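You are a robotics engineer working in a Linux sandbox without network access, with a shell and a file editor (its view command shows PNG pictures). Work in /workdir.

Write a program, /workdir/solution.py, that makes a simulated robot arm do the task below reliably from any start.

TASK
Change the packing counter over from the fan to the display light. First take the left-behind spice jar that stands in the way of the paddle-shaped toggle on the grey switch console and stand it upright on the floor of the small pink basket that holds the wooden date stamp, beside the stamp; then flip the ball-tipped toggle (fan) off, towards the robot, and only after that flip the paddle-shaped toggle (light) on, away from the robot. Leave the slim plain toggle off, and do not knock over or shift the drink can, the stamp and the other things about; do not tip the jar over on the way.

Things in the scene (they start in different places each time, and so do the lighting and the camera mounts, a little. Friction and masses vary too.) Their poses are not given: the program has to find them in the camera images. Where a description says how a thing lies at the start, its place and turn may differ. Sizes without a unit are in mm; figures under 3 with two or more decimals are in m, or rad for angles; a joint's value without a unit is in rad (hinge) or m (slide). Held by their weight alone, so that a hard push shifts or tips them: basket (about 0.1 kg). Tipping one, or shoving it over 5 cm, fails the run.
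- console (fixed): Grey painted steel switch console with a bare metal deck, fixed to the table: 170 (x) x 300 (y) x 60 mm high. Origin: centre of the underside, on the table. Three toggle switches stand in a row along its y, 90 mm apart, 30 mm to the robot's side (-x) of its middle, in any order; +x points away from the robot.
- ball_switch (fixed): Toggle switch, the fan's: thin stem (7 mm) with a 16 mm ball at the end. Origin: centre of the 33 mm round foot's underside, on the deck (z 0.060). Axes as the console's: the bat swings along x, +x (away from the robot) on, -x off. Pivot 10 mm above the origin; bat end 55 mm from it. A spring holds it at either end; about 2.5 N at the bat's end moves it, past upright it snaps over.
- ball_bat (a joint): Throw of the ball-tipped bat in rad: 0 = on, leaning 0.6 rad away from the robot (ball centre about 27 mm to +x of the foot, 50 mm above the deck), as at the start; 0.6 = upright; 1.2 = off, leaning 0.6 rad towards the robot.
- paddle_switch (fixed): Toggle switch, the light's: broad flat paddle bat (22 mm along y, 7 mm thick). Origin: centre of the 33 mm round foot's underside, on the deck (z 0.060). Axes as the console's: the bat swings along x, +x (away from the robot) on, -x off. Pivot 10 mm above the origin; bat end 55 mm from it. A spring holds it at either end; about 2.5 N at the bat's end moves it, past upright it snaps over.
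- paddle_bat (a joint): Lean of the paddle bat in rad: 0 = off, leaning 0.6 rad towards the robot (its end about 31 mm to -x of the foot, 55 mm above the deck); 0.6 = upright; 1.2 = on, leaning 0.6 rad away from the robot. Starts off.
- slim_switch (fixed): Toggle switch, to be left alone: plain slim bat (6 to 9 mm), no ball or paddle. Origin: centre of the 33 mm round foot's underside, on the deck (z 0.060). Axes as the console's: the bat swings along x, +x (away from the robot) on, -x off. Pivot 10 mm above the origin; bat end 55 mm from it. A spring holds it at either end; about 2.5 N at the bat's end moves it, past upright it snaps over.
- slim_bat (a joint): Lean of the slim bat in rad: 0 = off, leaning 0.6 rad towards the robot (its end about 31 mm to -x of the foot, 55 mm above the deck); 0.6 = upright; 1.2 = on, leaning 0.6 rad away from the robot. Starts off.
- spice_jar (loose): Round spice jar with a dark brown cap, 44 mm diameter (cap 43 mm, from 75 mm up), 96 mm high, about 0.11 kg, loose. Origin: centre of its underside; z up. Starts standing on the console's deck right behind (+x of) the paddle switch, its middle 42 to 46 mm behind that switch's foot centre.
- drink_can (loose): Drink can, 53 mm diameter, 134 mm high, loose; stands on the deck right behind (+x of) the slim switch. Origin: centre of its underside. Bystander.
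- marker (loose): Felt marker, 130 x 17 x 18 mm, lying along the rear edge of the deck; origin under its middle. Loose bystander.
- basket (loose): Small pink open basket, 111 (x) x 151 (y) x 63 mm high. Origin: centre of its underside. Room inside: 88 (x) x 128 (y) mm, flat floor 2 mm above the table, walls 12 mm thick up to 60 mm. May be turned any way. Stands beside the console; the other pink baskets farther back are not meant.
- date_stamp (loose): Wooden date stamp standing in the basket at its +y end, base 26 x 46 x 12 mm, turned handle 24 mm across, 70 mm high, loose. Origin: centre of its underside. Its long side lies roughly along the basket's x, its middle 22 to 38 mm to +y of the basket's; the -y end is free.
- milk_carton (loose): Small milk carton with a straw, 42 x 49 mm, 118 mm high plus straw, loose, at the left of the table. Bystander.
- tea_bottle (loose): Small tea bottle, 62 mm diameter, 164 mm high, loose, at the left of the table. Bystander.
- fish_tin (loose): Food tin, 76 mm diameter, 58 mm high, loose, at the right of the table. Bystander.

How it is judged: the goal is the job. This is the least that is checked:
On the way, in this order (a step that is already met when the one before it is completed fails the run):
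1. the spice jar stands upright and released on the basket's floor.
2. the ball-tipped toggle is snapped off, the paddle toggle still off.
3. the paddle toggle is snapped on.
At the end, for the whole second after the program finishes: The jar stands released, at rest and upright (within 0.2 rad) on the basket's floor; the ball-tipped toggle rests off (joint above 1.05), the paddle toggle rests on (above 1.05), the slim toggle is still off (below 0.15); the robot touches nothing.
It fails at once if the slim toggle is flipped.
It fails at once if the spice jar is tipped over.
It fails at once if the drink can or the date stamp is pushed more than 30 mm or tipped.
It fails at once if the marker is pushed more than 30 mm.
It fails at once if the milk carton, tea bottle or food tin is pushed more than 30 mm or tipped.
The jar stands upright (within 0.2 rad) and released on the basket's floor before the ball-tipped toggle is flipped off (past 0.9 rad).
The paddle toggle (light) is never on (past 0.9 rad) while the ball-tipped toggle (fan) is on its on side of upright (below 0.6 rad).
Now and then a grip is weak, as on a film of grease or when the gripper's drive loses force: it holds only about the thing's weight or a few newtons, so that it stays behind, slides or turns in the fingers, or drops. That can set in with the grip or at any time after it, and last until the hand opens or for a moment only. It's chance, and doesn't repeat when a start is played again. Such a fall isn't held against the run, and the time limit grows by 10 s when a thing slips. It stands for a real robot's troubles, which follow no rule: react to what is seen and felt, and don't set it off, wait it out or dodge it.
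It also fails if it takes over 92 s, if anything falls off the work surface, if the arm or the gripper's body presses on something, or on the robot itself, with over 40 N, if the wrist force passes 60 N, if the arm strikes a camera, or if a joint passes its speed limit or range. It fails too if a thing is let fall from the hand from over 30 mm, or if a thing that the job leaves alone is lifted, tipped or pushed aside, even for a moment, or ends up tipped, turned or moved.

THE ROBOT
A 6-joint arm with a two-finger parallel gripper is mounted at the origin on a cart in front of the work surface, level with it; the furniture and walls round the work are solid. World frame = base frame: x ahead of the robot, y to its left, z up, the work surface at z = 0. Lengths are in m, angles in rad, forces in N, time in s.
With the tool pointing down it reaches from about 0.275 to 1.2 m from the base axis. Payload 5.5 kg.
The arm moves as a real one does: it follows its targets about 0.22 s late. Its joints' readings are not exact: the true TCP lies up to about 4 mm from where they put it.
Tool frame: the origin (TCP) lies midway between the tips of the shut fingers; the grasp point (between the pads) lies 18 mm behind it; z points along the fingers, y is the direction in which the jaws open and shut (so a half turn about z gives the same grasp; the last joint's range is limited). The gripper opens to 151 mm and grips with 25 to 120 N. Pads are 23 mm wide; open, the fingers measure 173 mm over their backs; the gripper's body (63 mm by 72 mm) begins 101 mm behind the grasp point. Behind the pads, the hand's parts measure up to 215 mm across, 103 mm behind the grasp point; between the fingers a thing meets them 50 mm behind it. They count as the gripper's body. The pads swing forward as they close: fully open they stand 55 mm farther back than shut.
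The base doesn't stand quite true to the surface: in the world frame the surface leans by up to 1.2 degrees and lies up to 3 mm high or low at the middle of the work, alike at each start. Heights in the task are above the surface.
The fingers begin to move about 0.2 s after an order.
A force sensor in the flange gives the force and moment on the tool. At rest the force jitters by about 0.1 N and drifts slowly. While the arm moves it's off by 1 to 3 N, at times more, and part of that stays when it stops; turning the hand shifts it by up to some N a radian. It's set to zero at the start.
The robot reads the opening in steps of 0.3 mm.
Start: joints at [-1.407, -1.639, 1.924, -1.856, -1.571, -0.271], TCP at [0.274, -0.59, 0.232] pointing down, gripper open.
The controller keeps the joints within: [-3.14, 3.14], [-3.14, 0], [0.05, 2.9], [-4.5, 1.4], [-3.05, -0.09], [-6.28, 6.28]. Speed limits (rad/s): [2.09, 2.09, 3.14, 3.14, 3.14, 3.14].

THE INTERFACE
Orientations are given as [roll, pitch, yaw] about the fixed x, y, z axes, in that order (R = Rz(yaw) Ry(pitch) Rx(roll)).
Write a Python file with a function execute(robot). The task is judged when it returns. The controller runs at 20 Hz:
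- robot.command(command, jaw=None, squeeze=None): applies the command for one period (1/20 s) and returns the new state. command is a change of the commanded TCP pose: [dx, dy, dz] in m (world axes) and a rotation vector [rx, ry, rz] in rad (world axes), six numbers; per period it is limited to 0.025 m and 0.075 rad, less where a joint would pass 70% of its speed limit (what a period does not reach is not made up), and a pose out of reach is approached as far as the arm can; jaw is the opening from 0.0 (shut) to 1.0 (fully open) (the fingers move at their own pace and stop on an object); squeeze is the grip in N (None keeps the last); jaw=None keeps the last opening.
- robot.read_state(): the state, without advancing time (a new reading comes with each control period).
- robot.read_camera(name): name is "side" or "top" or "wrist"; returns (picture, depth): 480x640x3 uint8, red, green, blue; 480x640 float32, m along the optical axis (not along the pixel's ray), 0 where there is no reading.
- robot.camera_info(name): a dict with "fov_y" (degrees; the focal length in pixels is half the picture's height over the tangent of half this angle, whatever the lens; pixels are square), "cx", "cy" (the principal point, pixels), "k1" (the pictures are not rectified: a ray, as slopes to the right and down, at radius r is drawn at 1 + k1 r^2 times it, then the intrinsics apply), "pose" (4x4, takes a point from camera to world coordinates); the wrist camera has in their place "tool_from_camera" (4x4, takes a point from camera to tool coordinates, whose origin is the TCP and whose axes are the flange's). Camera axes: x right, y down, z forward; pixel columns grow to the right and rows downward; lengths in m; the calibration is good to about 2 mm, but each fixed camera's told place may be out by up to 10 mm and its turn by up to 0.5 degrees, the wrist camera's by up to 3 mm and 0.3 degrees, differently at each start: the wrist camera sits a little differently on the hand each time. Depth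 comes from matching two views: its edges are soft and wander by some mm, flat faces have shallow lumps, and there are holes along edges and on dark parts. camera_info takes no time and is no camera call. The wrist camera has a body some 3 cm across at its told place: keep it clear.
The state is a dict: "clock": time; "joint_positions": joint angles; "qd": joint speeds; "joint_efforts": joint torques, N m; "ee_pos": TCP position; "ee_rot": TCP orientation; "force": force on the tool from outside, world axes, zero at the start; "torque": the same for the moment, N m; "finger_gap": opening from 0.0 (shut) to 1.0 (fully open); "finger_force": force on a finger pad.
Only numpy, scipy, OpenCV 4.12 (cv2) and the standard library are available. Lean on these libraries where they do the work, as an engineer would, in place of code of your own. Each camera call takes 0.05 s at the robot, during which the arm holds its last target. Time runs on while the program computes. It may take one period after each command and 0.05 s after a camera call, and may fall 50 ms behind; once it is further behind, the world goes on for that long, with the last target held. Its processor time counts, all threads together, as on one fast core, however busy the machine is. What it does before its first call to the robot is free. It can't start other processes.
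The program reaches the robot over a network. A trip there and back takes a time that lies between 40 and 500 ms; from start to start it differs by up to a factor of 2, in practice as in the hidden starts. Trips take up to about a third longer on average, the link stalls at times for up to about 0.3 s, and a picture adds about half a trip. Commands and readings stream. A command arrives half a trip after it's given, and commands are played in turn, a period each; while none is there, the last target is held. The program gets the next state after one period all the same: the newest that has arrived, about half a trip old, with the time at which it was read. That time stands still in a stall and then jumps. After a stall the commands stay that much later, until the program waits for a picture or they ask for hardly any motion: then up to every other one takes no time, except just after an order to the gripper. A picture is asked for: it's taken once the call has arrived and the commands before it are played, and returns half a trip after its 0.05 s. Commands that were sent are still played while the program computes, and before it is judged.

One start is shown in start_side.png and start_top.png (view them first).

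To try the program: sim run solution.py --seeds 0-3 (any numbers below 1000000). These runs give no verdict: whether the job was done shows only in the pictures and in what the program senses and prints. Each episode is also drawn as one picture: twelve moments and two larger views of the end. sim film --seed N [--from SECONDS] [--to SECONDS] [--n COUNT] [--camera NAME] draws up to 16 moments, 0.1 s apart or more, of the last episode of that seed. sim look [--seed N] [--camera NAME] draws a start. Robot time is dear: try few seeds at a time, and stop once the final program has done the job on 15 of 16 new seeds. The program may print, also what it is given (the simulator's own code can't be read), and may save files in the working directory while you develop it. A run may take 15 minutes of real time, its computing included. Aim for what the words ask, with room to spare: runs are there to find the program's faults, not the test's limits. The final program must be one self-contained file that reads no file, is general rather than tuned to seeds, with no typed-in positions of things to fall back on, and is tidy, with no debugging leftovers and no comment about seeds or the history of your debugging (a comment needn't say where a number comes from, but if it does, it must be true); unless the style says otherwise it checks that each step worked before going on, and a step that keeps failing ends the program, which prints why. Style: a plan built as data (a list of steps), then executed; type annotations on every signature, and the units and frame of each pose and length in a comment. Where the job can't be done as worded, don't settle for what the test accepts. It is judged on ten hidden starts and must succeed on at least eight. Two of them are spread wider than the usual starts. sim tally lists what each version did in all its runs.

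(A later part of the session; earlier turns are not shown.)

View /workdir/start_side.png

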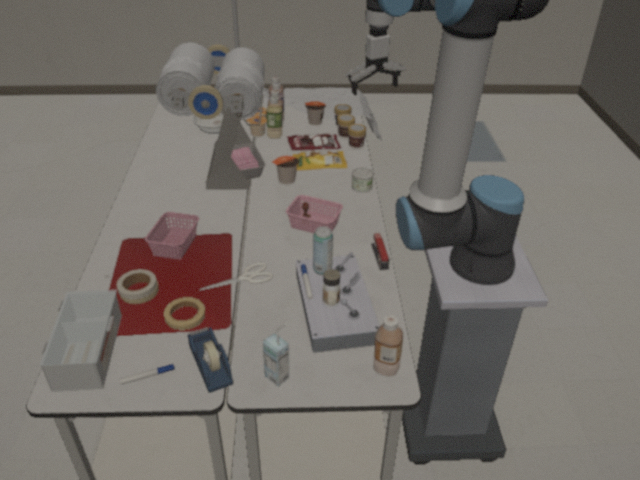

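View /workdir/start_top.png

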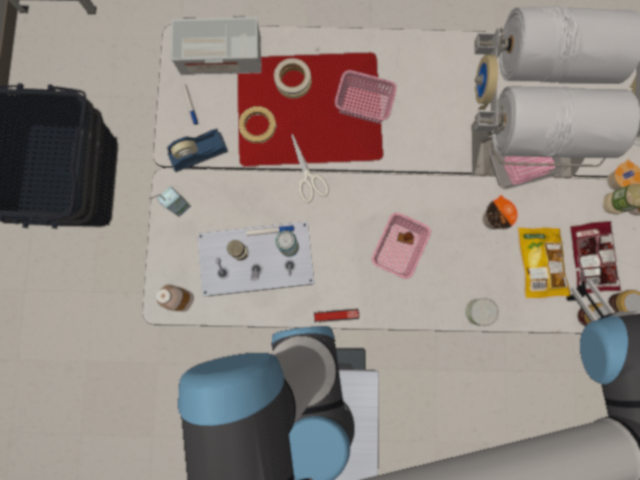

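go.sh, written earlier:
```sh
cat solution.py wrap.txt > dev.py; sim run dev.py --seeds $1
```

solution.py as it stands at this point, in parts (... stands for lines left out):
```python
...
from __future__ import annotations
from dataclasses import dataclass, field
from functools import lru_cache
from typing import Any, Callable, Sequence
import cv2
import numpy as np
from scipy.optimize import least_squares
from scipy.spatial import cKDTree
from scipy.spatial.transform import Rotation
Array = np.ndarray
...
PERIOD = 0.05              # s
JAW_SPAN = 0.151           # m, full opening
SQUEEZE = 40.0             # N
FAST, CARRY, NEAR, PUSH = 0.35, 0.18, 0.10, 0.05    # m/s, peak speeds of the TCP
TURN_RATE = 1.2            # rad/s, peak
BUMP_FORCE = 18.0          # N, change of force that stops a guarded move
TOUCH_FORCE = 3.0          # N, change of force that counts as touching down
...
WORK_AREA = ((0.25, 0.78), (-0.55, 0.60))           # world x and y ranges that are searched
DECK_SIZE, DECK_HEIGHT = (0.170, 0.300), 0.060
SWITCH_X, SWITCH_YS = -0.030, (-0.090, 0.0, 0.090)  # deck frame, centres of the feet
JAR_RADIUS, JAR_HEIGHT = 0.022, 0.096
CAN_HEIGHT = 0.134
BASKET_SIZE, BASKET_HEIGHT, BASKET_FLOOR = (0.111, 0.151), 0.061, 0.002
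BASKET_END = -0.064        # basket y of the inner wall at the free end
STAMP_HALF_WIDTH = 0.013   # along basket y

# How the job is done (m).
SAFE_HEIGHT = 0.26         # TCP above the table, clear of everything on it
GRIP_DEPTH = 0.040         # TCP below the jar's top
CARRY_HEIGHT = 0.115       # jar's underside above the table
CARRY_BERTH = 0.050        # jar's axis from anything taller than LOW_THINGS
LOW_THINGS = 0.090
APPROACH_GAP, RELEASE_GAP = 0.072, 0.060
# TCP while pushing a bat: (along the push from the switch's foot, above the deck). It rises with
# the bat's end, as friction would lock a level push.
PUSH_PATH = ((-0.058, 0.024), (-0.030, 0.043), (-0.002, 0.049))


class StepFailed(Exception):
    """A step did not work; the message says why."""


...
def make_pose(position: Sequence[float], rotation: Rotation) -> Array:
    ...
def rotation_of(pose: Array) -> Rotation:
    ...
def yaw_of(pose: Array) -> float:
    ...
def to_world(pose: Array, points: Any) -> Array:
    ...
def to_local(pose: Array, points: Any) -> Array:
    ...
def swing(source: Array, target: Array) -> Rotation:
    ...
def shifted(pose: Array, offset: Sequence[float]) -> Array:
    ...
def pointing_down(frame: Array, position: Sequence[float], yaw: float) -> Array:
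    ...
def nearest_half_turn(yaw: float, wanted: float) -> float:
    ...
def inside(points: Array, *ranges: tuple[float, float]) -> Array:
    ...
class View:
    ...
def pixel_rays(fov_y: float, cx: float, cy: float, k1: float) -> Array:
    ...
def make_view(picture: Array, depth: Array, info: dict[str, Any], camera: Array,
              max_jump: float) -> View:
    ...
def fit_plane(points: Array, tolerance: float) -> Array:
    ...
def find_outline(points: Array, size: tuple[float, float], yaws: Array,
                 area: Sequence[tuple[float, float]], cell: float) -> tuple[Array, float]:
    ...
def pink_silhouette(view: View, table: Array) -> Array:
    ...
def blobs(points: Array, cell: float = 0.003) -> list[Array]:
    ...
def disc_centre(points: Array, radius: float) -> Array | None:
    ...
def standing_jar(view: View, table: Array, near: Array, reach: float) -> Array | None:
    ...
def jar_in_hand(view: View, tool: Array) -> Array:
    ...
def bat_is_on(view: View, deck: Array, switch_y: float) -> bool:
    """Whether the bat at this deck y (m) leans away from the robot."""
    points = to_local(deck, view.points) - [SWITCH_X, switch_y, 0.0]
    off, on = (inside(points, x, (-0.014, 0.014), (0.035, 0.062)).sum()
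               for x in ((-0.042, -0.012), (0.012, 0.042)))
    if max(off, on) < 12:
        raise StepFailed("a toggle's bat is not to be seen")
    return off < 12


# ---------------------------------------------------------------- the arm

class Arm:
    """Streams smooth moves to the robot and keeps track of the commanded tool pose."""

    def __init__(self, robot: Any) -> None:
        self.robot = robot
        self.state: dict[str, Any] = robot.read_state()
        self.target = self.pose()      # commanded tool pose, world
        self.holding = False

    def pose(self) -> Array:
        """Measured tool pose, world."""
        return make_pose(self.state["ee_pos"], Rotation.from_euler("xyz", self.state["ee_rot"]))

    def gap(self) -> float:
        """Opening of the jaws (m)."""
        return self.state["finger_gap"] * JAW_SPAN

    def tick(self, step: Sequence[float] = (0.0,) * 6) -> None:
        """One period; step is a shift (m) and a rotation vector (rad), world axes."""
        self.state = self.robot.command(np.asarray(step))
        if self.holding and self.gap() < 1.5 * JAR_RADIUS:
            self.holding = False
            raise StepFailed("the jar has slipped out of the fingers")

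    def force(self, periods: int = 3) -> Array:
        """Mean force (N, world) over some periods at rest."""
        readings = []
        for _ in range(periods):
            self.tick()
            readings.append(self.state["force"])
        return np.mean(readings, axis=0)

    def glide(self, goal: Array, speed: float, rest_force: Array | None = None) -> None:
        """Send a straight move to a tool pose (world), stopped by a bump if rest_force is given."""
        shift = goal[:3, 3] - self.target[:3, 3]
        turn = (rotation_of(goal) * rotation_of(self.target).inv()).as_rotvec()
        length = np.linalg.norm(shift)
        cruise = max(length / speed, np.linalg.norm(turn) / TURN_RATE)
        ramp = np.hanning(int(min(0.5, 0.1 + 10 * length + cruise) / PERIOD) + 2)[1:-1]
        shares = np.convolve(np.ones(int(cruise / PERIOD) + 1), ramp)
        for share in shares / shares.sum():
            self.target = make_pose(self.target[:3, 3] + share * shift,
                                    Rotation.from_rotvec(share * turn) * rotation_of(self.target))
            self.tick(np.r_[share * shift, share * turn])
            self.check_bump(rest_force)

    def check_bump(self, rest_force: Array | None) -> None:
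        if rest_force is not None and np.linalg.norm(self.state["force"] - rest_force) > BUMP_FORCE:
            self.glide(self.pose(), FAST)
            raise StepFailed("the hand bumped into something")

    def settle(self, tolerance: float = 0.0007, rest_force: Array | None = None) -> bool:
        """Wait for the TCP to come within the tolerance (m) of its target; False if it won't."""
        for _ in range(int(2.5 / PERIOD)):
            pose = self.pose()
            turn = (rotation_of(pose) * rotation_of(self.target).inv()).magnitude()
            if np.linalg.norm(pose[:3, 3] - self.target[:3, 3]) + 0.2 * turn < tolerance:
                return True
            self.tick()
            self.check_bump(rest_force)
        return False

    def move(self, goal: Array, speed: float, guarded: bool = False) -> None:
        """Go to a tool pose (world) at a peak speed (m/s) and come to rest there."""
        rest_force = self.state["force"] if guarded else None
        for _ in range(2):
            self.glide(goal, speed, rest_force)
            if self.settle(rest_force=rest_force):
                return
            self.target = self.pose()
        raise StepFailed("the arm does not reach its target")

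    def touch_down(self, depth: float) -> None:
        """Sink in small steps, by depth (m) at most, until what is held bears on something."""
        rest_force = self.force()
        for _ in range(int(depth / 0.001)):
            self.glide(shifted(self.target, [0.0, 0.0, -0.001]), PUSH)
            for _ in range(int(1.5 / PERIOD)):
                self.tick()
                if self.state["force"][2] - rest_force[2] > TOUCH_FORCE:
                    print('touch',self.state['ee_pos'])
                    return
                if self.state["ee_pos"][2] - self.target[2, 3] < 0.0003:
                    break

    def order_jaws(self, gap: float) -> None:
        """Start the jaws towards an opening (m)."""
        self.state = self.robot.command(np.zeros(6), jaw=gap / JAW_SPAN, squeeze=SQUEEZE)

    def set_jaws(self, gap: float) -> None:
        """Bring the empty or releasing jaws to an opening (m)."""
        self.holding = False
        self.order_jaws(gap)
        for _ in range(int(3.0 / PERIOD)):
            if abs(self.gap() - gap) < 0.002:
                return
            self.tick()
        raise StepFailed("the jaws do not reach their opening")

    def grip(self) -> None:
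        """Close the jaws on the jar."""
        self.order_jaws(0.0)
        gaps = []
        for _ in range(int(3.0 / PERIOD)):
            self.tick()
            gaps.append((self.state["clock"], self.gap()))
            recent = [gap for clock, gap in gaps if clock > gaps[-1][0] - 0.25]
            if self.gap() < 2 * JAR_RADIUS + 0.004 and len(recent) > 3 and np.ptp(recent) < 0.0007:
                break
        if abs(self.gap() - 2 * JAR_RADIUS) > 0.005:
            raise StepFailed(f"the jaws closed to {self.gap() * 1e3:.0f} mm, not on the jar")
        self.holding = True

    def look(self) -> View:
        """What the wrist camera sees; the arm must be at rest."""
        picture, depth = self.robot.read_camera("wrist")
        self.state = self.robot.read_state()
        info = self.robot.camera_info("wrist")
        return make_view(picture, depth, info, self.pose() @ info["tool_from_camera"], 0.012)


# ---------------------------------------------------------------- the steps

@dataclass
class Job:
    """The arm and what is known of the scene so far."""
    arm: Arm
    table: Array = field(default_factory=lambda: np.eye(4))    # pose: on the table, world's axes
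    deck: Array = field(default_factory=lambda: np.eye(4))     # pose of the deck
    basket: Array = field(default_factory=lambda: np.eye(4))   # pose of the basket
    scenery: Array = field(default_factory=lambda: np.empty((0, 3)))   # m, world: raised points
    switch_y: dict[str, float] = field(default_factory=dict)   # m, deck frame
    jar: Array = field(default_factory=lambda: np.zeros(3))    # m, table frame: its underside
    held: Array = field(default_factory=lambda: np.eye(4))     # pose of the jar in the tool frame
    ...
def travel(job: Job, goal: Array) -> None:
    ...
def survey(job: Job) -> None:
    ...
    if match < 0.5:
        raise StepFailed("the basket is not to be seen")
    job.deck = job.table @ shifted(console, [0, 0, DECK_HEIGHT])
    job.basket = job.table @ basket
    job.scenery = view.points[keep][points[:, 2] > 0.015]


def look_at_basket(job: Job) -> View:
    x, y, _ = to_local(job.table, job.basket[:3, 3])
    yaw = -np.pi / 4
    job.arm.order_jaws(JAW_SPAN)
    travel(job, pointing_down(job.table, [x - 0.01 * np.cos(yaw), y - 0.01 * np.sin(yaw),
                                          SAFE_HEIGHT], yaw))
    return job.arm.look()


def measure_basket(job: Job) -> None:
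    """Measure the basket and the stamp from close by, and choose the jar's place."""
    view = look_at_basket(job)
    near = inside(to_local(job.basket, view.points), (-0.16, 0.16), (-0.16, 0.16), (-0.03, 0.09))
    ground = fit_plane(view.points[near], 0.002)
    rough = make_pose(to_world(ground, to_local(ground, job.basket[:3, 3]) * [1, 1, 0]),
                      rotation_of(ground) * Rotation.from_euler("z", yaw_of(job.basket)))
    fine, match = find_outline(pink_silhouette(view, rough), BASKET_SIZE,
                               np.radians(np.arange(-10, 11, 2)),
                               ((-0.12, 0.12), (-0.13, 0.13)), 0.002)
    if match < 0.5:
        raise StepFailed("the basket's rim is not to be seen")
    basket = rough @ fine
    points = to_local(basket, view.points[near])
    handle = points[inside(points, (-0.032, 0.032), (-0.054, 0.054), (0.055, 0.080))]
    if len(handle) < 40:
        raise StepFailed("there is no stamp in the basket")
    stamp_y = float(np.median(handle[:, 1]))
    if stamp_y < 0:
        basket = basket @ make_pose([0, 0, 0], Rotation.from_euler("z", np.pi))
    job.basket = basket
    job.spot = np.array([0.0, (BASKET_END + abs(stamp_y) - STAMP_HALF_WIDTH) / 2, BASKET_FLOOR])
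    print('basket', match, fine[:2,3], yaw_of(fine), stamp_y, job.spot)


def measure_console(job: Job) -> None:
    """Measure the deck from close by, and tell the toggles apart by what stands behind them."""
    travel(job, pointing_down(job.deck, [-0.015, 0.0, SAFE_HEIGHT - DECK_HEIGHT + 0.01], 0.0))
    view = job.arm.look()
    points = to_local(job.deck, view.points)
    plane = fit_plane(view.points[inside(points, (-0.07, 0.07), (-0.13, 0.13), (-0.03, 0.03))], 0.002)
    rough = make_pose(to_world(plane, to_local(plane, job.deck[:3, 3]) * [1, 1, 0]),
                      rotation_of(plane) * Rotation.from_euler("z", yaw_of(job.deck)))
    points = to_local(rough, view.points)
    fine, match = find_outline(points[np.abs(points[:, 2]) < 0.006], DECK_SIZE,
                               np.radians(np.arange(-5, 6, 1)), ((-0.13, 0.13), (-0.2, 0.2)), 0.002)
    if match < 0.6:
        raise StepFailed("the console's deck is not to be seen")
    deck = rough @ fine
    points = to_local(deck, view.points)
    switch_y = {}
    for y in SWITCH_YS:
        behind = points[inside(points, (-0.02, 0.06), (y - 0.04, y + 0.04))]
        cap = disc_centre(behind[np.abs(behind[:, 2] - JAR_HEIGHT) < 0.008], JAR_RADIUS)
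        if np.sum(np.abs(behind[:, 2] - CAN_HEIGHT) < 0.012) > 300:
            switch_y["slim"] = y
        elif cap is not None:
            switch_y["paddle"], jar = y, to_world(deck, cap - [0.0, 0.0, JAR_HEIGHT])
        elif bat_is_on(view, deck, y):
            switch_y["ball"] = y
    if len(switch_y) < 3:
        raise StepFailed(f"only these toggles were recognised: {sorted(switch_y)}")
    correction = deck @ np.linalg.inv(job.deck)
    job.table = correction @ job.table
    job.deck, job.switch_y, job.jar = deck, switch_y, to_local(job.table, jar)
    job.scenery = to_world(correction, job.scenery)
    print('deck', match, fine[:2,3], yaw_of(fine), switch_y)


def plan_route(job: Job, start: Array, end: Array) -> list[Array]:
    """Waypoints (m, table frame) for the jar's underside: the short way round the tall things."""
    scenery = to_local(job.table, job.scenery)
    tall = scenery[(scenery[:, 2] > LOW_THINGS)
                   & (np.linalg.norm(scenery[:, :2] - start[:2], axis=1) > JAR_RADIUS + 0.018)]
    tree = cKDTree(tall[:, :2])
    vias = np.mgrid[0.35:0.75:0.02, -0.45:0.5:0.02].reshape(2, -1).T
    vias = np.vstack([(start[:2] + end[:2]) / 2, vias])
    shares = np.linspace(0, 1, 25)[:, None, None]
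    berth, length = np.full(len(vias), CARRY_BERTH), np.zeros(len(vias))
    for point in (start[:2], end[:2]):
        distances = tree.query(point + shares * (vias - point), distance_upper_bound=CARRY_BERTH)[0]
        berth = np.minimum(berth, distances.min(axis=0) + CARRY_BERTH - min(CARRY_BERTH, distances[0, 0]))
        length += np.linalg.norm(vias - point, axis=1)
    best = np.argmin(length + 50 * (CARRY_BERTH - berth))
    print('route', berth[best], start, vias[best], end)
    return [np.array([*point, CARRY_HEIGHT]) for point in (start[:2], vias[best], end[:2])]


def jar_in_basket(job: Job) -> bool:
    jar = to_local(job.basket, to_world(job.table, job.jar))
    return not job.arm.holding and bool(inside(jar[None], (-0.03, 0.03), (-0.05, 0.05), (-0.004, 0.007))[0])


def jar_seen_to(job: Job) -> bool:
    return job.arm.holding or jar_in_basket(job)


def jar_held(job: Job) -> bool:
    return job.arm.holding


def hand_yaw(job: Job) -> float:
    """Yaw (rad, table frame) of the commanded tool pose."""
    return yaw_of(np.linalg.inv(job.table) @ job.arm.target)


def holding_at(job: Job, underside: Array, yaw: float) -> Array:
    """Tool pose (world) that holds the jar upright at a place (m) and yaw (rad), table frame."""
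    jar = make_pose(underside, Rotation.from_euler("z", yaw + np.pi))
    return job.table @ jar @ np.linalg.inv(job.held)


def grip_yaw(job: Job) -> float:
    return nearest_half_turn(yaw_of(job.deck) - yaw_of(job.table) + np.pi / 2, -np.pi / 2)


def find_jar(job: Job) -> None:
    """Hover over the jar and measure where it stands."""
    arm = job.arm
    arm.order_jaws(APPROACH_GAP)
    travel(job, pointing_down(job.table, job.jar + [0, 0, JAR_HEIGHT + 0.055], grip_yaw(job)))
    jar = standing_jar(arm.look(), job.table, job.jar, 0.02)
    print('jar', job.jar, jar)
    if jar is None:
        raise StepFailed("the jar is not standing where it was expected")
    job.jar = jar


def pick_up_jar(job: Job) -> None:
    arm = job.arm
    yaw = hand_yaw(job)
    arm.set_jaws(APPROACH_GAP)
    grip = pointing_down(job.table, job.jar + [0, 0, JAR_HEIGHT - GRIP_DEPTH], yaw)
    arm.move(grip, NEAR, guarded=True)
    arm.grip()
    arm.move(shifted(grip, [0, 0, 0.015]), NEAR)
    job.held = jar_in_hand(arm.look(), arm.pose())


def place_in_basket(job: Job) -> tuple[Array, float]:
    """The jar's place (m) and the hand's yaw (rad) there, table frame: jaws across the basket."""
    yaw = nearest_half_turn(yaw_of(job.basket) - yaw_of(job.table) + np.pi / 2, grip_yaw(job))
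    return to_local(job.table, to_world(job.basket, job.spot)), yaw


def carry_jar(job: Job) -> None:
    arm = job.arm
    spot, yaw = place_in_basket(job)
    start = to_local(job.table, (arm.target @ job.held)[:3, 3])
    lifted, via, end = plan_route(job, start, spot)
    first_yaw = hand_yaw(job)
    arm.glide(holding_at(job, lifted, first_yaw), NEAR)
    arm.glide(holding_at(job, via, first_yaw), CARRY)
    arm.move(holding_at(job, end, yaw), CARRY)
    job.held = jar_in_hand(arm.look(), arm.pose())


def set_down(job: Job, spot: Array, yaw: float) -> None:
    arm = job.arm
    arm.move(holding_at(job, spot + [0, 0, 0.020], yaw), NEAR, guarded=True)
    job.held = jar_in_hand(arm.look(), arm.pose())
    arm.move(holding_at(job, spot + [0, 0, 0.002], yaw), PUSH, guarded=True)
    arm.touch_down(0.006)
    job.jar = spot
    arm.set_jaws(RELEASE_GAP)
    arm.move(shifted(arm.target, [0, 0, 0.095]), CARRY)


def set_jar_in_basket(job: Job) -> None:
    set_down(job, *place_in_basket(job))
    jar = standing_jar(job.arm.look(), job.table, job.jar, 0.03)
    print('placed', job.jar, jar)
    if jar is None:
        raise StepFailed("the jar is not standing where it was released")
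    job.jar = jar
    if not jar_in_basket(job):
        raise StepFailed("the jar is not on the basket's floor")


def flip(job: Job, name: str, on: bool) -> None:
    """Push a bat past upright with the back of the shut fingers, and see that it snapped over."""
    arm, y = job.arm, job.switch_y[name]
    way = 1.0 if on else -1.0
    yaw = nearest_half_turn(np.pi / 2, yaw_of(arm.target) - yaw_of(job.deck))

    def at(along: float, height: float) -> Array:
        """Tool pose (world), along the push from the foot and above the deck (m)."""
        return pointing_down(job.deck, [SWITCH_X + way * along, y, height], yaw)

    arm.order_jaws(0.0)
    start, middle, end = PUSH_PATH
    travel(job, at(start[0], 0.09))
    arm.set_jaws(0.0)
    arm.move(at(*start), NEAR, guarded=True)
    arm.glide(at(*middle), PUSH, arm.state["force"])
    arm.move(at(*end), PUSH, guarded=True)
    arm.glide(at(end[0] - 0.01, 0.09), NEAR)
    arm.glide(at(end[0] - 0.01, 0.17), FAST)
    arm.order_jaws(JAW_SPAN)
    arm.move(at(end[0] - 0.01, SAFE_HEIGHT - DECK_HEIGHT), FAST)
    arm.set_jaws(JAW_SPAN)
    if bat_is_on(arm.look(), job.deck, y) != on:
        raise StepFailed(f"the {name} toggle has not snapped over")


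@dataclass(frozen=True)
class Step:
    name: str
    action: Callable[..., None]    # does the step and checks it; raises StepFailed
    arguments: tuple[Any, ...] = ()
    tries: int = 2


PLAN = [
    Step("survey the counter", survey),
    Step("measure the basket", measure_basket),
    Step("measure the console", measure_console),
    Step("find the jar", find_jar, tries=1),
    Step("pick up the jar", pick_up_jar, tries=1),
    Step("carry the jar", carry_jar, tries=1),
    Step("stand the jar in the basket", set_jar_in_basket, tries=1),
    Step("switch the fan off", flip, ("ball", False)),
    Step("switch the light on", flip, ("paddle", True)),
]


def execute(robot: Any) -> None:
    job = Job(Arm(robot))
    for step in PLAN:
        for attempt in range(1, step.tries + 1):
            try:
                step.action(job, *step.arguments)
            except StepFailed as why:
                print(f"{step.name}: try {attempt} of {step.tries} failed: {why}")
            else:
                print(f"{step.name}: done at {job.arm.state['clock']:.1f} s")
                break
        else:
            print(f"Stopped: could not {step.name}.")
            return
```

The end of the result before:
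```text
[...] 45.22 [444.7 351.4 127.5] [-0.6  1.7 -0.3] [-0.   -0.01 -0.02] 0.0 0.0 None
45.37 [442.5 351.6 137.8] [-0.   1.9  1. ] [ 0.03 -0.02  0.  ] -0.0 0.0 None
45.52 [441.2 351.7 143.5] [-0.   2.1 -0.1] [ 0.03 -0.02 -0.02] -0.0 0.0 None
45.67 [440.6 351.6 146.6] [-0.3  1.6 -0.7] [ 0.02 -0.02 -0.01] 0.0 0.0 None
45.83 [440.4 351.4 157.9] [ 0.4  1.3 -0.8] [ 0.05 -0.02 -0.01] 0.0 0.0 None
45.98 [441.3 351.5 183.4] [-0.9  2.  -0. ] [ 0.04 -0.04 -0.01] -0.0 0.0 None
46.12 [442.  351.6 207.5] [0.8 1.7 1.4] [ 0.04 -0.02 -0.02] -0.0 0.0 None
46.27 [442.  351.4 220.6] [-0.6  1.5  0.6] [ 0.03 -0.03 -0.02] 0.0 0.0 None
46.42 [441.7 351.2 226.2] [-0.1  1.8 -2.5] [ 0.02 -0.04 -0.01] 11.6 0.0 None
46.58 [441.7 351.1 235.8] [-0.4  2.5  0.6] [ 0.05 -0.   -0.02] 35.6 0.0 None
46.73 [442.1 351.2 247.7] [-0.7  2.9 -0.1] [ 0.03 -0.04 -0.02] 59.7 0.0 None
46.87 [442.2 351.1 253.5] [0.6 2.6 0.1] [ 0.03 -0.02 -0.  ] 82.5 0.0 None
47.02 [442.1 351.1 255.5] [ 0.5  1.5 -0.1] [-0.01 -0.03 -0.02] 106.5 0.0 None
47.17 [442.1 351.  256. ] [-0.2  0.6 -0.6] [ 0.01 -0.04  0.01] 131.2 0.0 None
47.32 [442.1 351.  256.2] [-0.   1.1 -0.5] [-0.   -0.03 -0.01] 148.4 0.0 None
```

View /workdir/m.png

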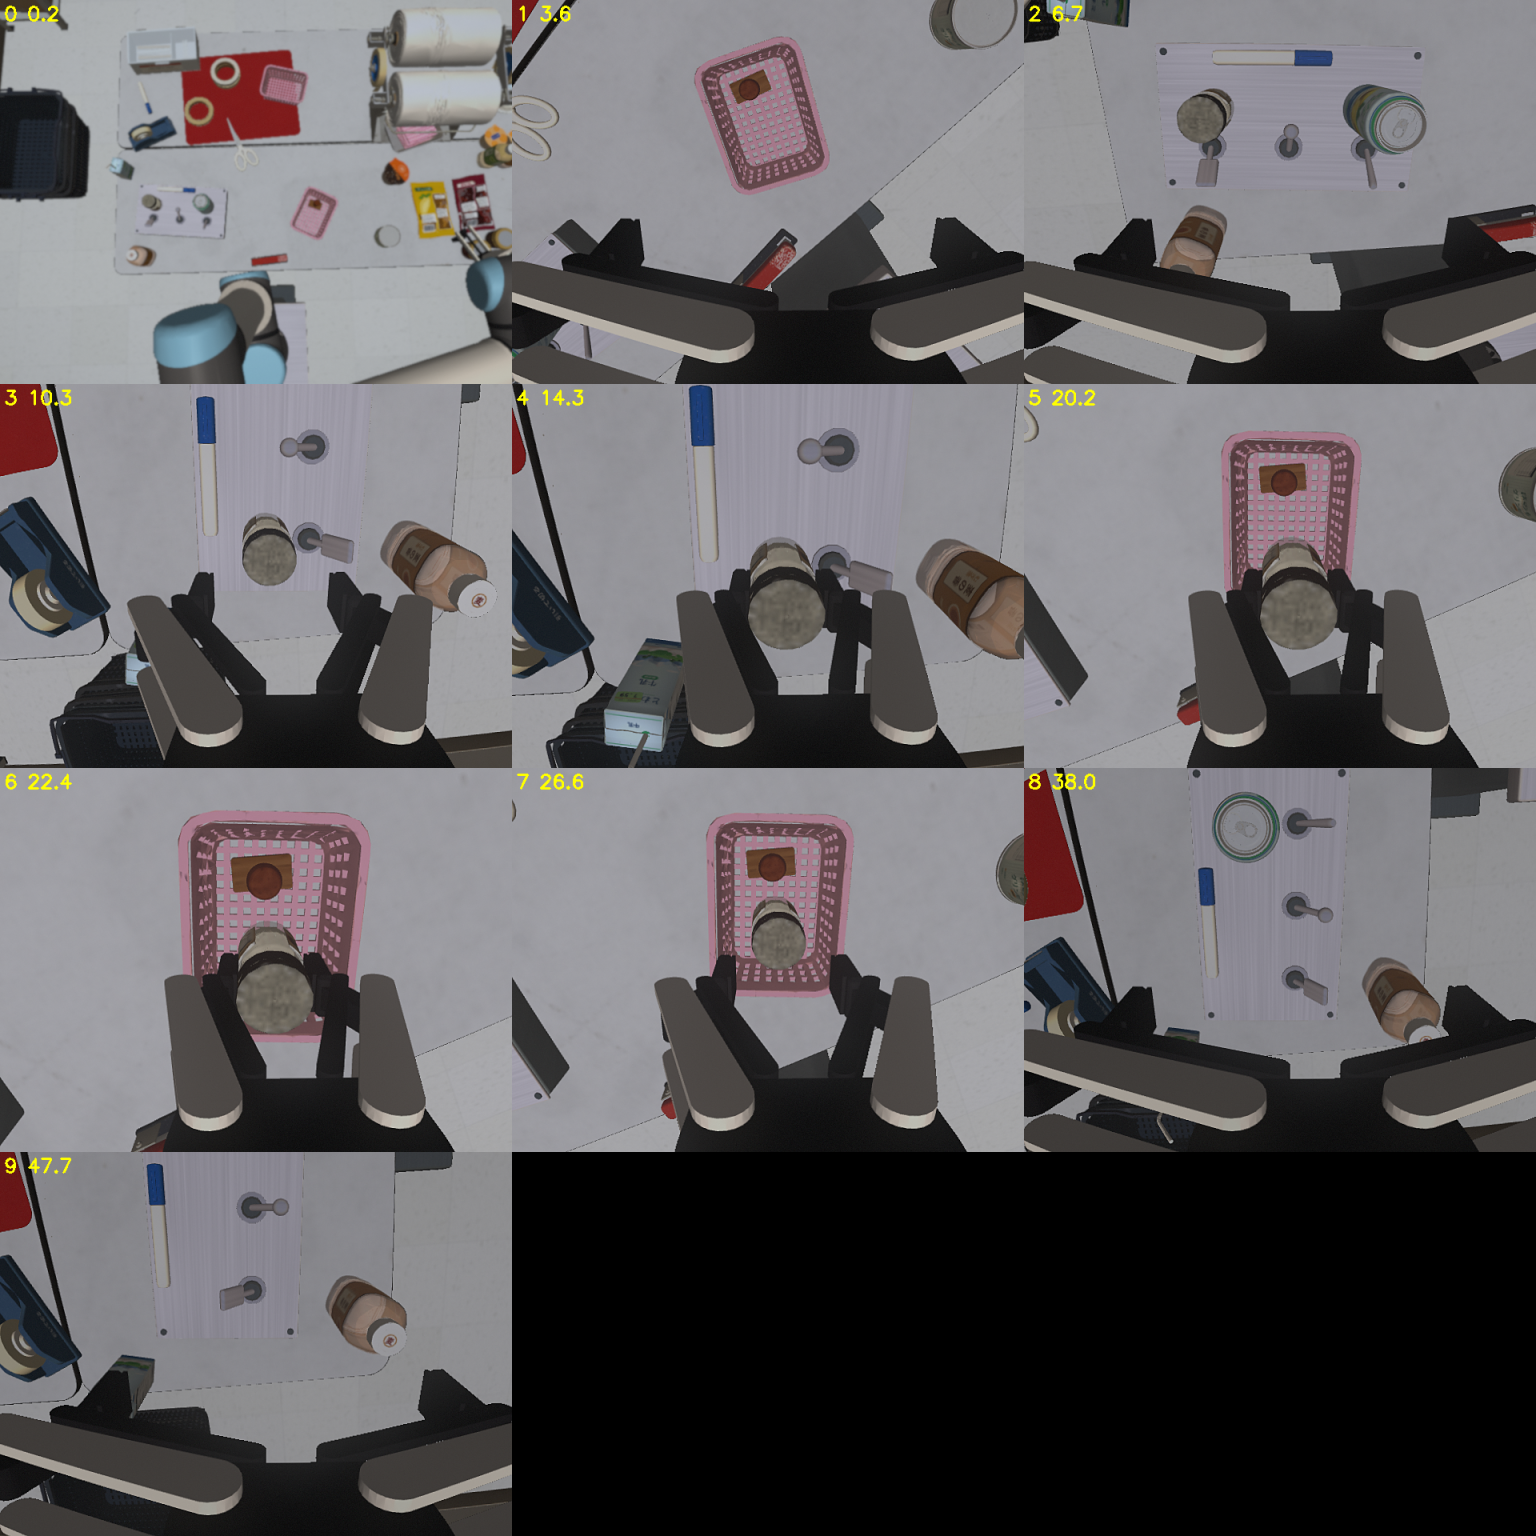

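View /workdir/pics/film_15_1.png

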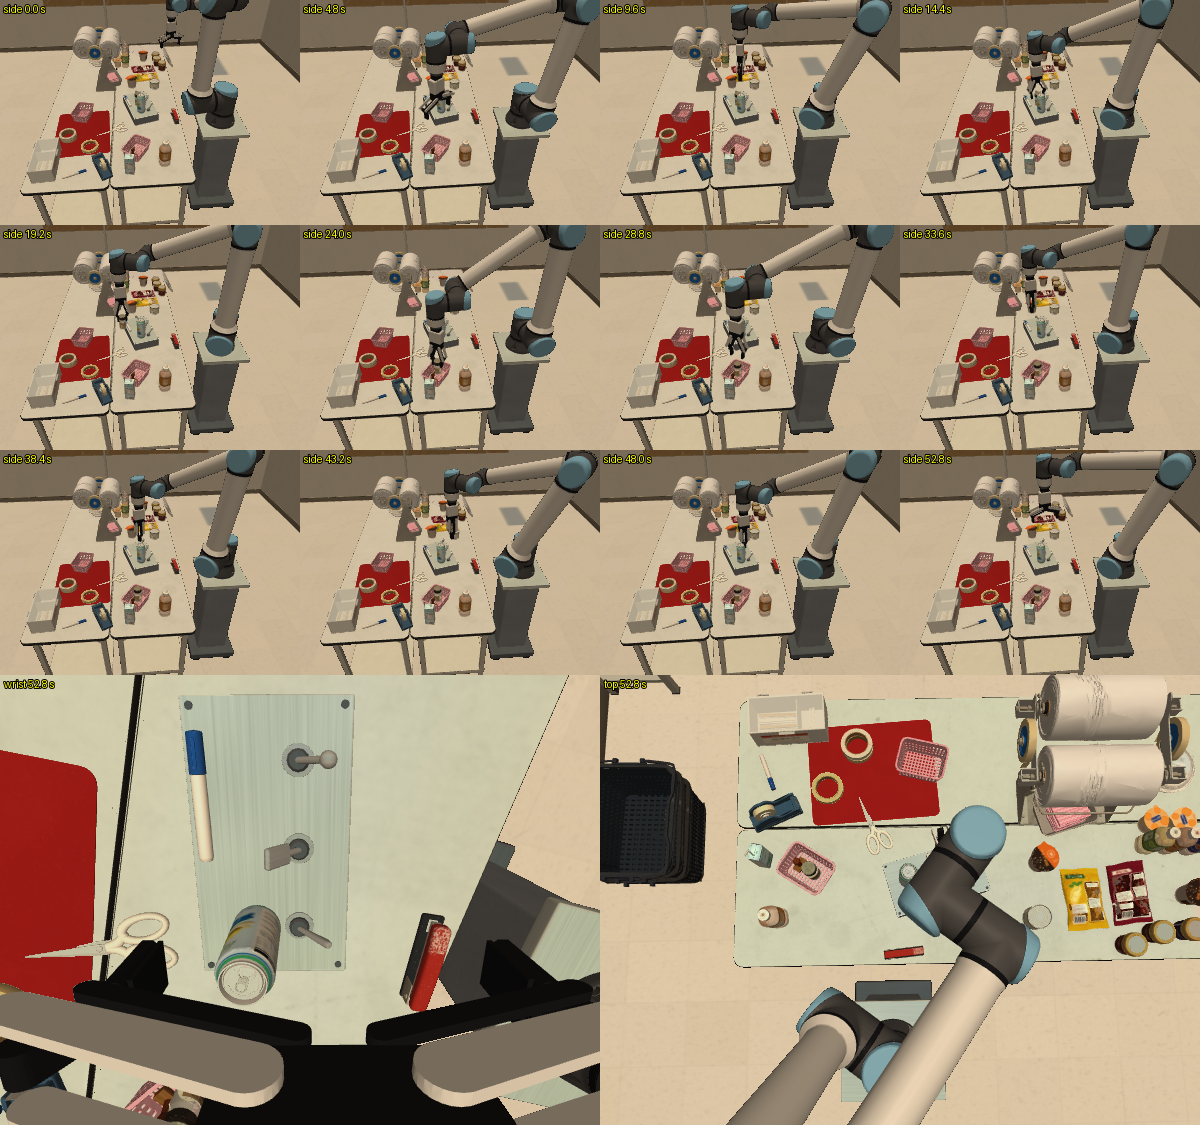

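```bash
cd /workdir; python3 - <<'E'
s=open('solution.py').read()
def rep(a,b):
    global s
    assert s.count(a)==1,(a,s.count(a)); s=s.replace(a,b)
rep('SAFE_HEIGHT = 0.26  ','SAFE_HEIGHT = 0.24  ')
rep('GRIP_DEPTH = 0.040 ','VIEW_HEIGHT = 0.27         # TCP above the table for an overview\nGRIP_DEPTH = 0.040 ')
rep('((-0.058, 0.024), (-0.030, 0.043), (-0.002, 0.049))','((-0.056, 0.025), (-0.030, 0.043), (-0.003, 0.049))')
rep('''            self.holding = False
            raise StepFailed("the jar has slipped''','''            self.holding = False
            self.glide(shifted(self.pose(), [0.0, 0.0, 0.03]), FAST)
            raise StepFailed("the jar has slipped''')
rep("                    print('touch',self.state['ee_pos'])\n","")
a=s.index('def look_at_basket'); b=s.index('def measure_basket')
s=s[:a]+'''def overview(job: Job, place: Array) -> View:
    """A wrist view, past the open jaws, of what surrounds a place (m, table frame)."""
    job.arm.order_jaws(JAW_SPAN)
    travel(job, pointing_down(job.table, [place[0], place[1], VIEW_HEIGHT], -np.pi / 4))
    return job.arm.look()


'''+s[b:]
rep('look_at_basket(job)','overview(job, to_local(job.table, job.basket[:3, 3]))')
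rep('SAFE_HEIGHT - DECK_HEIGHT + 0.01]','VIEW_HEIGHT - DECK_HEIGHT]')
rep('''    job.scenery = to_world(correction, job.scenery)
''','''    scenery = to_world(correction, job.scenery)
    job.scenery = scenery[np.linalg.norm(scenery[:, :2] - jar[:2], axis=1) > JAR_RADIUS + 0.018]
''')
rep('''    tall = scenery[(scenery[:, 2] > LOW_THINGS)
                   & (np.linalg.norm(scenery[:, :2] - start[:2], axis=1) > JAR_RADIUS + 0.018)]
    tree = cKDTree(tall[:, :2])
''','''    bats = [[SWITCH_X + lean, y, 0.0] for y in SWITCH_YS for lean in (-0.03, -0.015)]
    bats += [[SWITCH_X + 0.03, job.switch_y["ball"], 0.0]]
    tall = np.vstack([scenery[scenery[:, 2] > LOW_THINGS],
                      to_local(job.table, to_world(job.deck, bats))])
    tree = cKDTree(tall[:, :2])
''')
a=s.index('def jar_in_basket'); 
s=s[:a]+'''def jar_held(job: Job) -> bool:
    return job.arm.holding


def jar_in_basket(job: Job) -> bool:
    """Whether the jar was last seen standing on the basket's floor."""
    x, y, z = to_local(job.basket, to_world(job.table, job.jar))
    return not jar_held(job) and abs(x) < 0.03 and abs(y) < 0.05 and abs(z - BASKET_FLOOR) < 0.005


def jar_held_or_placed(job: Job) -> bool:
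    return jar_held(job) or jar_in_basket(job)


def table_yaw(job: Job, pose: Array) -> float:
    """Yaw (rad, table frame) of a pose (world)."""
    return yaw_of(np.linalg.inv(job.table) @ pose)


def across(job: Job, frame: Array) -> float:
    """The hand's yaw (rad, table frame) that has the jaws open along a frame's x."""
    return nearest_half_turn(table_yaw(job, frame) + np.pi / 2, -np.pi / 2)


def holding_at(job: Job, underside: Array, yaw: float) -> Array:
    """Tool pose (world) that holds the jar upright at a place (m) and yaw (rad), table frame."""
    jar = make_pose(underside, Rotation.from_euler("z", yaw + np.pi))
    return job.table @ jar @ np.linalg.inv(job.held)


def clear_grip_yaw(job: Job, view: View) -> float:
    """The yaw (rad, table frame) with most room for the open hand round the standing jar."""
    points = to_local(job.table, view.points) - job.jar
    radius = np.linalg.norm(points[:, :2], axis=1)
    points = points[(radius > JAR_RADIUS + 0.006) & (radius < 0.1)
                    & (points[:, 2] + job.jar[2] < SAFE_HEIGHT - 0.04)]
    costs = {}
    for turn in np.radians(np.arange(-75, 91, 15)):
        yaw = across(job, job.deck) + turn
        grip = pointing_down(np.eye(4), [0.0, 0.0, JAR_HEIGHT - GRIP_DEPTH], yaw)
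        costs[yaw] = hand_hits(to_local(grip, points)) + 40 * abs(turn)
    return min(costs, key=costs.get)


def hand_hits(points: Array) -> int:
    """How many points (m, tool frame) lie in or close to the hand that is opened for the jar."""
    pads, links = APPROACH_GAP / 2 + 0.016, APPROACH_GAP / 2 + 0.038
    return int(np.sum(inside(points, (-0.018, 0.018), (-pads, pads), (-0.05, 0.002))
                      | inside(points, (-0.027, 0.027), (-links, links), (-0.2, -0.05))))


def locate_jar(job: Job) -> None:
    """Hover over the jar and measure where it stands."""
    arm = job.arm
    arm.order_jaws(APPROACH_GAP)
    travel(job, pointing_down(job.table, job.jar + [0, 0, JAR_HEIGHT + 0.06], job.grip_yaw))
    jar = standing_jar(arm.look(), job.table, job.jar, 0.02)
    if jar is None:
        raise StepFailed("the jar is not standing where it was expected")
    job.jar = jar


def release_at(job: Job, spot: Array, yaw: float) -> None:
    """Feel the held jar down on a spot (m, table frame) just below it, let go and rise."""
    arm = job.arm
    arm.move(holding_at(job, spot + [0, 0, 0.002], yaw), PUSH, guarded=True)
    arm.touch_down(0.006)
    arm.set_jaws(RELEASE_GAP)
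    job.jar = spot
    arm.move(shifted(arm.target, [0, 0, 0.1]), CARRY)


def pick_up_jar(job: Job) -> None:
    """Grip the jar and lift it a little; if it slides in the fingers, put it back."""
    arm = job.arm
    hang = JAR_HEIGHT - GRIP_DEPTH
    grip = pointing_down(job.table, job.jar + [0, 0, hang], job.grip_yaw)
    arm.set_jaws(APPROACH_GAP)
    arm.move(grip, NEAR, guarded=True)
    arm.grip()
    arm.move(shifted(grip, [0, 0, 0.015]), NEAR)
    job.held = jar_in_hand(arm.look(), arm.pose())
    if job.held[2, 3] > hang + 0.005:
        release_at(job, job.jar, job.grip_yaw)
        raise StepFailed("the jar slides in the fingers")


def carry_jar(job: Job) -> None:
    """Carry the jar round the tall things to above its place, and see how it sits in the hand."""
    arm = job.arm
    start = to_local(job.table, (arm.target @ job.held)[:3, 3])
    lifted, via, end = plan_route(job, start, to_local(job.table, to_world(job.basket, job.spot)))
    yaw = table_yaw(job, arm.target)
    arm.glide(holding_at(job, lifted, yaw), NEAR)
    arm.glide(holding_at(job, via, yaw), CARRY)
    arm.move(holding_at(job, end, across(job, job.basket)), CARRY)
    job.held = jar_in_hand(arm.look(), arm.pose())


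def set_jar_down(job: Job) -> None:
    """Lower the jar to the basket's floor, release it, and see that it stands there."""
    arm = job.arm
    spot, yaw = to_local(job.table, to_world(job.basket, job.spot)), across(job, job.basket)
    arm.move(holding_at(job, spot + [0, 0, 0.020], yaw), NEAR, guarded=True)
    job.held = jar_in_hand(arm.look(), arm.pose())
    release_at(job, spot, yaw)
    jar = standing_jar(arm.look(), job.table, spot, 0.03)
    print('placed', spot, jar)
    if jar is None:
        raise StepFailed("the jar is not standing where it was released")
    job.jar = jar
    if not jar_in_basket(job):
        raise StepFailed("the jar is not on the basket's floor")


def search_for_jar(job: Job) -> None:
    """Look for the jar below the hand, then round the basket and the console."""
    job.arm.set_jaws(RELEASE_GAP)
    for pose in (job.arm.pose(), job.basket, job.deck):
        place = to_local(job.table, pose[:3, 3])
        view = overview(job, place)
        jar = standing_jar(view, job.table, place, 0.3)
        print('search', place, jar)
        if jar is not None:
            job.jar = jar
            job.grip_yaw = clear_grip_yaw(job, view)
            return
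    raise StepFailed("the jar is not standing anywhere in sight")


def flip(job: Job, name: str, on: bool) -> None:
    """Push a bat past upright with the side of the shut fingers, and see that it snapped over."""
    arm, y = job.arm, job.switch_y[name]
    way = 1.0 if on else -1.0

    def at(along: float, height: float) -> Array:
        """Tool pose (world), along the push from the foot and above the deck (m)."""
        return pointing_down(job.deck, [SWITCH_X + way * along, y, height], 0.0)

    start, middle, end = PUSH_PATH
    arm.order_jaws(0.0)
    travel(job, at(start[0], 0.09))
    arm.set_jaws(0.0)
    arm.move(at(*start), NEAR, guarded=True)
    arm.glide(at(*middle), PUSH, arm.state["force"])
    arm.move(at(*end), PUSH, guarded=True)
    travel(job, pointing_down(job.deck, [-0.07, y / 2, SAFE_HEIGHT - DECK_HEIGHT], 0.0))
    if bat_is_on(arm.look(), job.deck, y) != on:
        raise StepFailed(f"the {name} toggle has not snapped over")


def check_toggles(job: Job) -> None:
    """See that the light is on and the other two toggles are off."""
    travel(job, pointing_down(job.deck, [-0.07, 0.0, SAFE_HEIGHT - DECK_HEIGHT], 0.0))
    view = job.arm.look()
    for name, y in job.switch_y.items():
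        if bat_is_on(view, job.deck, y) != (name == "paddle"):
            raise StepFailed(f"the {name} toggle stands the wrong way")


# ---------------------------------------------------------------- the plan

@dataclass(frozen=True)
class Step:
    name: str
    action: Callable[..., None]                     # does and checks the step, or raises StepFailed
    arguments: tuple[Any, ...] = ()
    tries: int = 1
    skip_if: Callable[[Job], bool] | None = None
    recovery: Sequence[Step] = ()                   # run between one try and the next


def run_steps(job: Job, steps: Sequence[Step]) -> None:
    """Run the steps in turn; raises StepFailed when one has used up its tries."""
    for step in steps:
        for tries_left in reversed(range(step.tries)):
            if step.skip_if is not None and step.skip_if(job):
                break
            try:
                step.action(job, *step.arguments)
            except StepFailed as why:
                if tries_left == 0:
                    raise StepFailed(f"could not {step.name}: {why}") from why
                print(f"Trying again to {step.name}: {why}")
                run_steps(job, step.recovery)
            else:
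                print(f"{job.arm.state['clock']:5.1f} s  done: {step.name}")
                break


MOVE_JAR = [
    Step("locate the jar", locate_jar, skip_if=jar_held),
    Step("pick up the jar", pick_up_jar, skip_if=jar_held),
    Step("carry the jar", carry_jar),
    Step("set the jar down", set_jar_down),
]

REGAIN_JAR = [
    Step("search for the jar", search_for_jar, skip_if=jar_held),
    Step("measure the basket again", measure_basket, tries=2, skip_if=jar_held_or_placed),
]

PLAN = [
    Step("survey the counter", survey, tries=2),
    Step("measure the basket", measure_basket, tries=2),
    Step("measure the console", measure_console, tries=2),
    Step("stand the jar in the basket", run_steps, (MOVE_JAR,), tries=4, skip_if=jar_in_basket,
         recovery=REGAIN_JAR),
    Step("switch the fan off", flip, ("ball", False), tries=3),
    Step("switch the light on", flip, ("paddle", True), tries=3),
    Step("check the toggles", check_toggles, tries=2),
]


def execute(robot: Any) -> None:
    try:
        run_steps(Job(Arm(robot)), PLAN)
    except StepFailed as why:
        print(f"Stopped: {why}")
'''
rep('''    held: Array''','''    grip_yaw: float = 0.0                                      # rad, table frame: for the pick-up
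    held: Array''')
rep('''    scenery = to_world(correction, job.scenery)
''','''    job.grip_yaw = across(job, deck)
    scenery = to_world(correction, job.scenery)
''')
rep('''    if max(off, on) < 12:''','''    print('bat',off,on)
    if max(off, on) < 12:''')
open('solution.py','w').write(s)
E
sh go.sh 5-10
```

```text
seed 5: ran (52.12 s, 2.23 s of it while the program computed)
  peaks (forces smoothed over 0.04 s; joint_speed as a share of its limit): {'wrist_N': 12.6, 'joint_speed': 0.58}
  printed:
      0.0 s  done: survey the counter
    basket 0.7981818318367004 [ 0.005 -0.007] 0.0 -0.028335065880971146 [ 0.         -0.02433247  0.002     ]
      5.0 s  done: measure the basket
    bat 0 157
    deck 0.7291242480278015 [0.009 0.003] -0.05235987755982989 {'paddle': -0.09, 'slim': 0.0, 'ball': 0.09}
      8.1 s  done: measure the console
     11.6 s  done: locate the jar
    inhand [0.0008 0.     0.0563] 0.002 0.0379 1311
     15.8 s  done: pick up the jar
    route 0.05 [ 0.45459942 -0.35771072  0.07420966] [ 0.57 -0.33] [ 4.64348394e-01  1.94146138e-01 -6.26998618e-05]
    inhand [0.001  0.     0.0563] 0.001 0.0383 1311
     22.4 s  done: carry the jar
    inhand [0.0006 0.     0.0564] -0.0 0.0382 1309
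    placed [ 4.64348394e-01  1.94146138e-01 -6.26998618e-05] [ 4.64217407e-01  1.94390228e-01 -3.01079309e-05]
     29.8 s  done: set the jar down
     29.8 s  done: stand the jar in the basket
    bat 240 0
     40.0 s  done: switch the fan off
    bat 0 598
     49.0 s  done: switch the light on
    bat 0 607
    bat 185 0
    bat 226 0
     50.6 s  done: check the toggles
    log 08539
seed 6: ran (50.43 s, 2.08 s of it while the program computed)
  peaks (forces smoothed over 0.04 s; joint_speed as a share of its limit): {'wrist_N': 14.44, 'joint_speed': 0.34}
  printed:
      0.0 s  done: survey the counter
    basket 0.8024715781211853 [-0.005  0.005] -0.03490658503988659 0.031711147146320444 [ 0.         -0.02264443  0.002     ]
      4.2 s  done: measure the basket
    bat 0 186
    deck 0.7101861238479614 [ 0.007 -0.001] -0.03490658503988659 {'paddle': -0.09, 'ball': 0.0, 'slim': 0.09}
      6.9 s  done: measure the console
     10.3 s  done: locate the jar
    inhand [0.0011 0.     0.0566] 0.003 0.0375 1303
     14.3 s  done: pick up the jar
    route 0.05 [0.50034346 0.05682794 0.07415841] [ 0.51480882 -0.06441473] [ 0.52927417 -0.1856574   0.00294034]
    inhand [0.0011 0.     0.0566] 0.004 0.0374 1302
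     19.2 s  done: carry the jar
    inhand [ 0.0011 -0.      0.0567] 0.003 0.0378 1302
    placed [ 0.52927417 -0.1856574   0.00294034] [ 0.53018469 -0.18634587  0.0025348 ]
     27.0 s  done: set the jar down
     27.0 s  done: stand the jar in the basket
    bat 215 0
     38.6 s  done: switch the fan off
    bat 0 546
     47.5 s  done: switch the light on
    bat 0 578
    bat 216 0
    bat 169 0
     49.0 s  done: check the toggles
    log 20614
seed 7: ran (53.52 s, 2.02 s of it while the program computed)
  peaks (forces smoothed over 0.04 s; joint_speed as a share of its limit): {'wrist_N': 5.37, 'joint_speed': 0.58}
  printed:
      0.0 s  done: survey the counter
    basket 0.7931258082389832 [-0.005 -0.001] -0.06981317007977318 -0.02364489744857643 [ 0.         -0.02667755  0.002     ]
      5.5 s  done: measure the basket
    bat 0 188
    deck 0.726954460144043 [0.005 0.007] -0.017453292519943295 {'ball': -0.09, 'slim': 0.0, 'paddle': 0.09}
      8.9 s  done: measure the console
     12.7 s  done: locate the jar
    inhand [ 0.0004 -0.      0.0563] 0.002 0.0381 1309
     16.9 s  done: pick up the jar
    route 0.05 [ 0.46831253 -0.19675712  0.073889  ] [0.47075083 0.04508168] [ 0.47318912  0.28692049 -0.00050701]
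    inhand [ 0.0008 -0.      0.0563] -0.004 0.0379 1292
     22.4 s  done: carry the jar
    inhand [ 0.0006 -0.      0.0564] -0.001 0.0378 1311
    placed [ 0.47318912  0.28692049 -0.00050701] [ 0.47445041  0.28872336 -0.00100313]
     30.0 s  done: set the jar down
     30.0 s  done: stand the jar in the basket
    bat 239 0
     41.5 s  done: switch the fan off
    bat 0 558
     50.4 s  done: switch the light on
    bat 273 0
    bat 174 0
    bat 0 537
     52.0 s  done: check the toggles
    log 08283
seed 8: ran (66.88 s, 2.43 s of it while the program computed)
  peaks (forces smoothed over 0.04 s; joint_speed as a share of its limit): {'wrist_N': 5.93, 'joint_speed': 0.47}
  printed:
      0.0 s  done: survey the counter
    basket 0.8024634122848511 [0.001 0.007] 0.03490658503988659 0.026785457121659334 [ 0.         -0.02510727  0.002     ]
      3.9 s  done: measure the basket
    bat 0 178
    deck 0.7060016989707947 [0.003 0.011] -0.017453292519943295 {'paddle': -0.09, 'ball': 0.0, 'slim': 0.09}
      6.8 s  done: measure the console
     10.1 s  done: locate the jar
    inhand [ 0.0002 -0.      0.0706] 0.006 0.0372 1511
    Trying again to stand the jar in the basket: could not pick up the jar: the jar slides in the fingers
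    search [0.50113018 0.05580756 0.22584481] [0.50426566 0.05689519 0.05972751]
     22.3 s  done: search for the jar
    basket 0.8006078004837036 [ 0.001 -0.001] -0.03490658503988659 0.028029043531826944 [ 0.         -0.02448548  0.002     ]
     24.8 s  done: measure the basket again
     27.8 s  done: locate the jar
    inhand [ 0.0012 -0.      0.0563] 0.003 0.0383 1327
     32.0 s  done: pick up the jar
    route 0.05 [0.50337632 0.05460751 0.07431184] [ 0.52360331 -0.12083356] [ 0.54383029 -0.29627464  0.00147166]
    inhand [ 0.0012 -0.      0.0564] 0.001 0.0378 1297
     36.9 s  done: carry the jar
    inhand [ 0.001  -0.      0.0564] 0.004 0.038 1304
    placed [ 0.54383029 -0.29627464  0.00147166] [ 0.54504419 -0.29665384  0.00111985]
     44.2 s  done: set the jar down
     44.2 s  done: stand the jar in the basket
    bat 264 0
     55.0 s  done: switch the fan off
    bat 0 547
     63.7 s  done: switch the light on
    bat 0 532
    bat 265 0
    bat 181 0
     65.2 s  done: check the toggles
    log 18210
seed 9: ran (50.78 s, 2.22 s of it while the program computed)
  peaks (forces smoothed over 0.04 s; joint_speed as a share of its limit): {'wrist_N': 6.18, 'joint_speed': 0.56}
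  printed:
      0.0 s  done: survey the counter
    basket 0.8161212205886841 [-0.011 -0.011] 0.0 -0.022005468422329075 [ 0.         -0.02749727  0.002     ]
      4.7 s  done: measure the basket
    bat 0 135
    deck 0.727071225643158 [-0.003 -0.003] 0.03490658503988659 {'paddle': -0.09, 'ball': 0.0, 'slim': 0.09}
      7.2 s  done: measure the console
     11.0 s  done: locate the jar
    inhand [0.0006 0.     0.0565] -0.006 0.0373 1275
     15.1 s  done: pick up the jar
    route 0.05 [ 0.64024906 -0.27541054  0.07373465] [ 0.67 -0.11] [5.69926803e-01 1.50826038e-01 4.91238809e-04]
    inhand [0.0004 0.     0.0564] -0.004 0.0378 1293
     20.5 s  done: carry the jar
    inhand [0.0004 0.     0.0564] -0.005 0.0377 1281
    placed [5.69926803e-01 1.50826038e-01 4.91238809e-04] [5.69714050e-01 1.52217697e-01 2.84726549e-04]
     27.8 s  done: set the jar down
     27.8 s  done: stand the jar in the basket
    bat 213 0
     39.0 s  done: switch the fan off
    bat 0 527
     47.7 s  done: switch the light on
    bat 0 658
    bat 256 0
    bat 161 0
     49.3 s  done: check the toggles
    log 45495
seed 10: ran (49.58 s, 1.64 s of it while the program computed)
  peaks (forces smoothed over 0.04 s; joint_speed as a share of its limit): {'wrist_N': 14.13, 'joint_speed': 0.41}
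  printed:
      0.0 s  done: survey the counter
    basket 0.7964548468589783 [0.005 0.003] -0.03490658503988659 -0.02241131533741684 [ 0.         -0.02729434  0.002     ]
      3.2 s  done: measure the basket
    bat 0 174
    deck 0.718874990940094 [-0.001  0.001] 0.03490658503988659 {'slim': -0.09, 'ball': 0.0, 'paddle': 0.09}
      6.4 s  done: measure the console
      9.6 s  done: locate the jar
    inhand [ 0.0004 -0.      0.0561] -0.001 0.0388 1280
     13.7 s  done: pick up the jar
    route 0.05 [0.55508322 0.32329365 0.07384376] [0.59 0.15] [ 0.42157057 -0.32335949  0.00484485]
    inhand [ 0.0002 -0.      0.0601] 0.0 0.0387 1205
     20.2 s  done: carry the jar
    inhand [ 0.0007 -0.      0.0599] -0.003 0.0375 1205
    placed [ 0.42157057 -0.32335949  0.00484485] [ 0.42385327 -0.32582755  0.00494105]
     27.0 s  done: set the jar down
     27.0 s  done: stand the jar in the basket
    bat 242 0
     37.9 s  done: switch the fan off
    bat 0 628
     46.5 s  done: switch the light on
    bat 228 0
    bat 247 0
    bat 0 593
     48.1 s  done: check the toggles
    log 38190
seed 5 drawn, picture: /workdir/pics/film_21_5.png
seed 6 drawn, picture: /workdir/pics/film_21_6.png
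seed 7 drawn, picture: /workdir/pics/film_21_7.png
seed 8 drawn, picture: /workdir/pics/film_21_8.png
seed 9 drawn, picture: /workdir/pics/film_21_9.png
seed 10 drawn, picture: /workdir/pics/film_21_10.png
6 run
```

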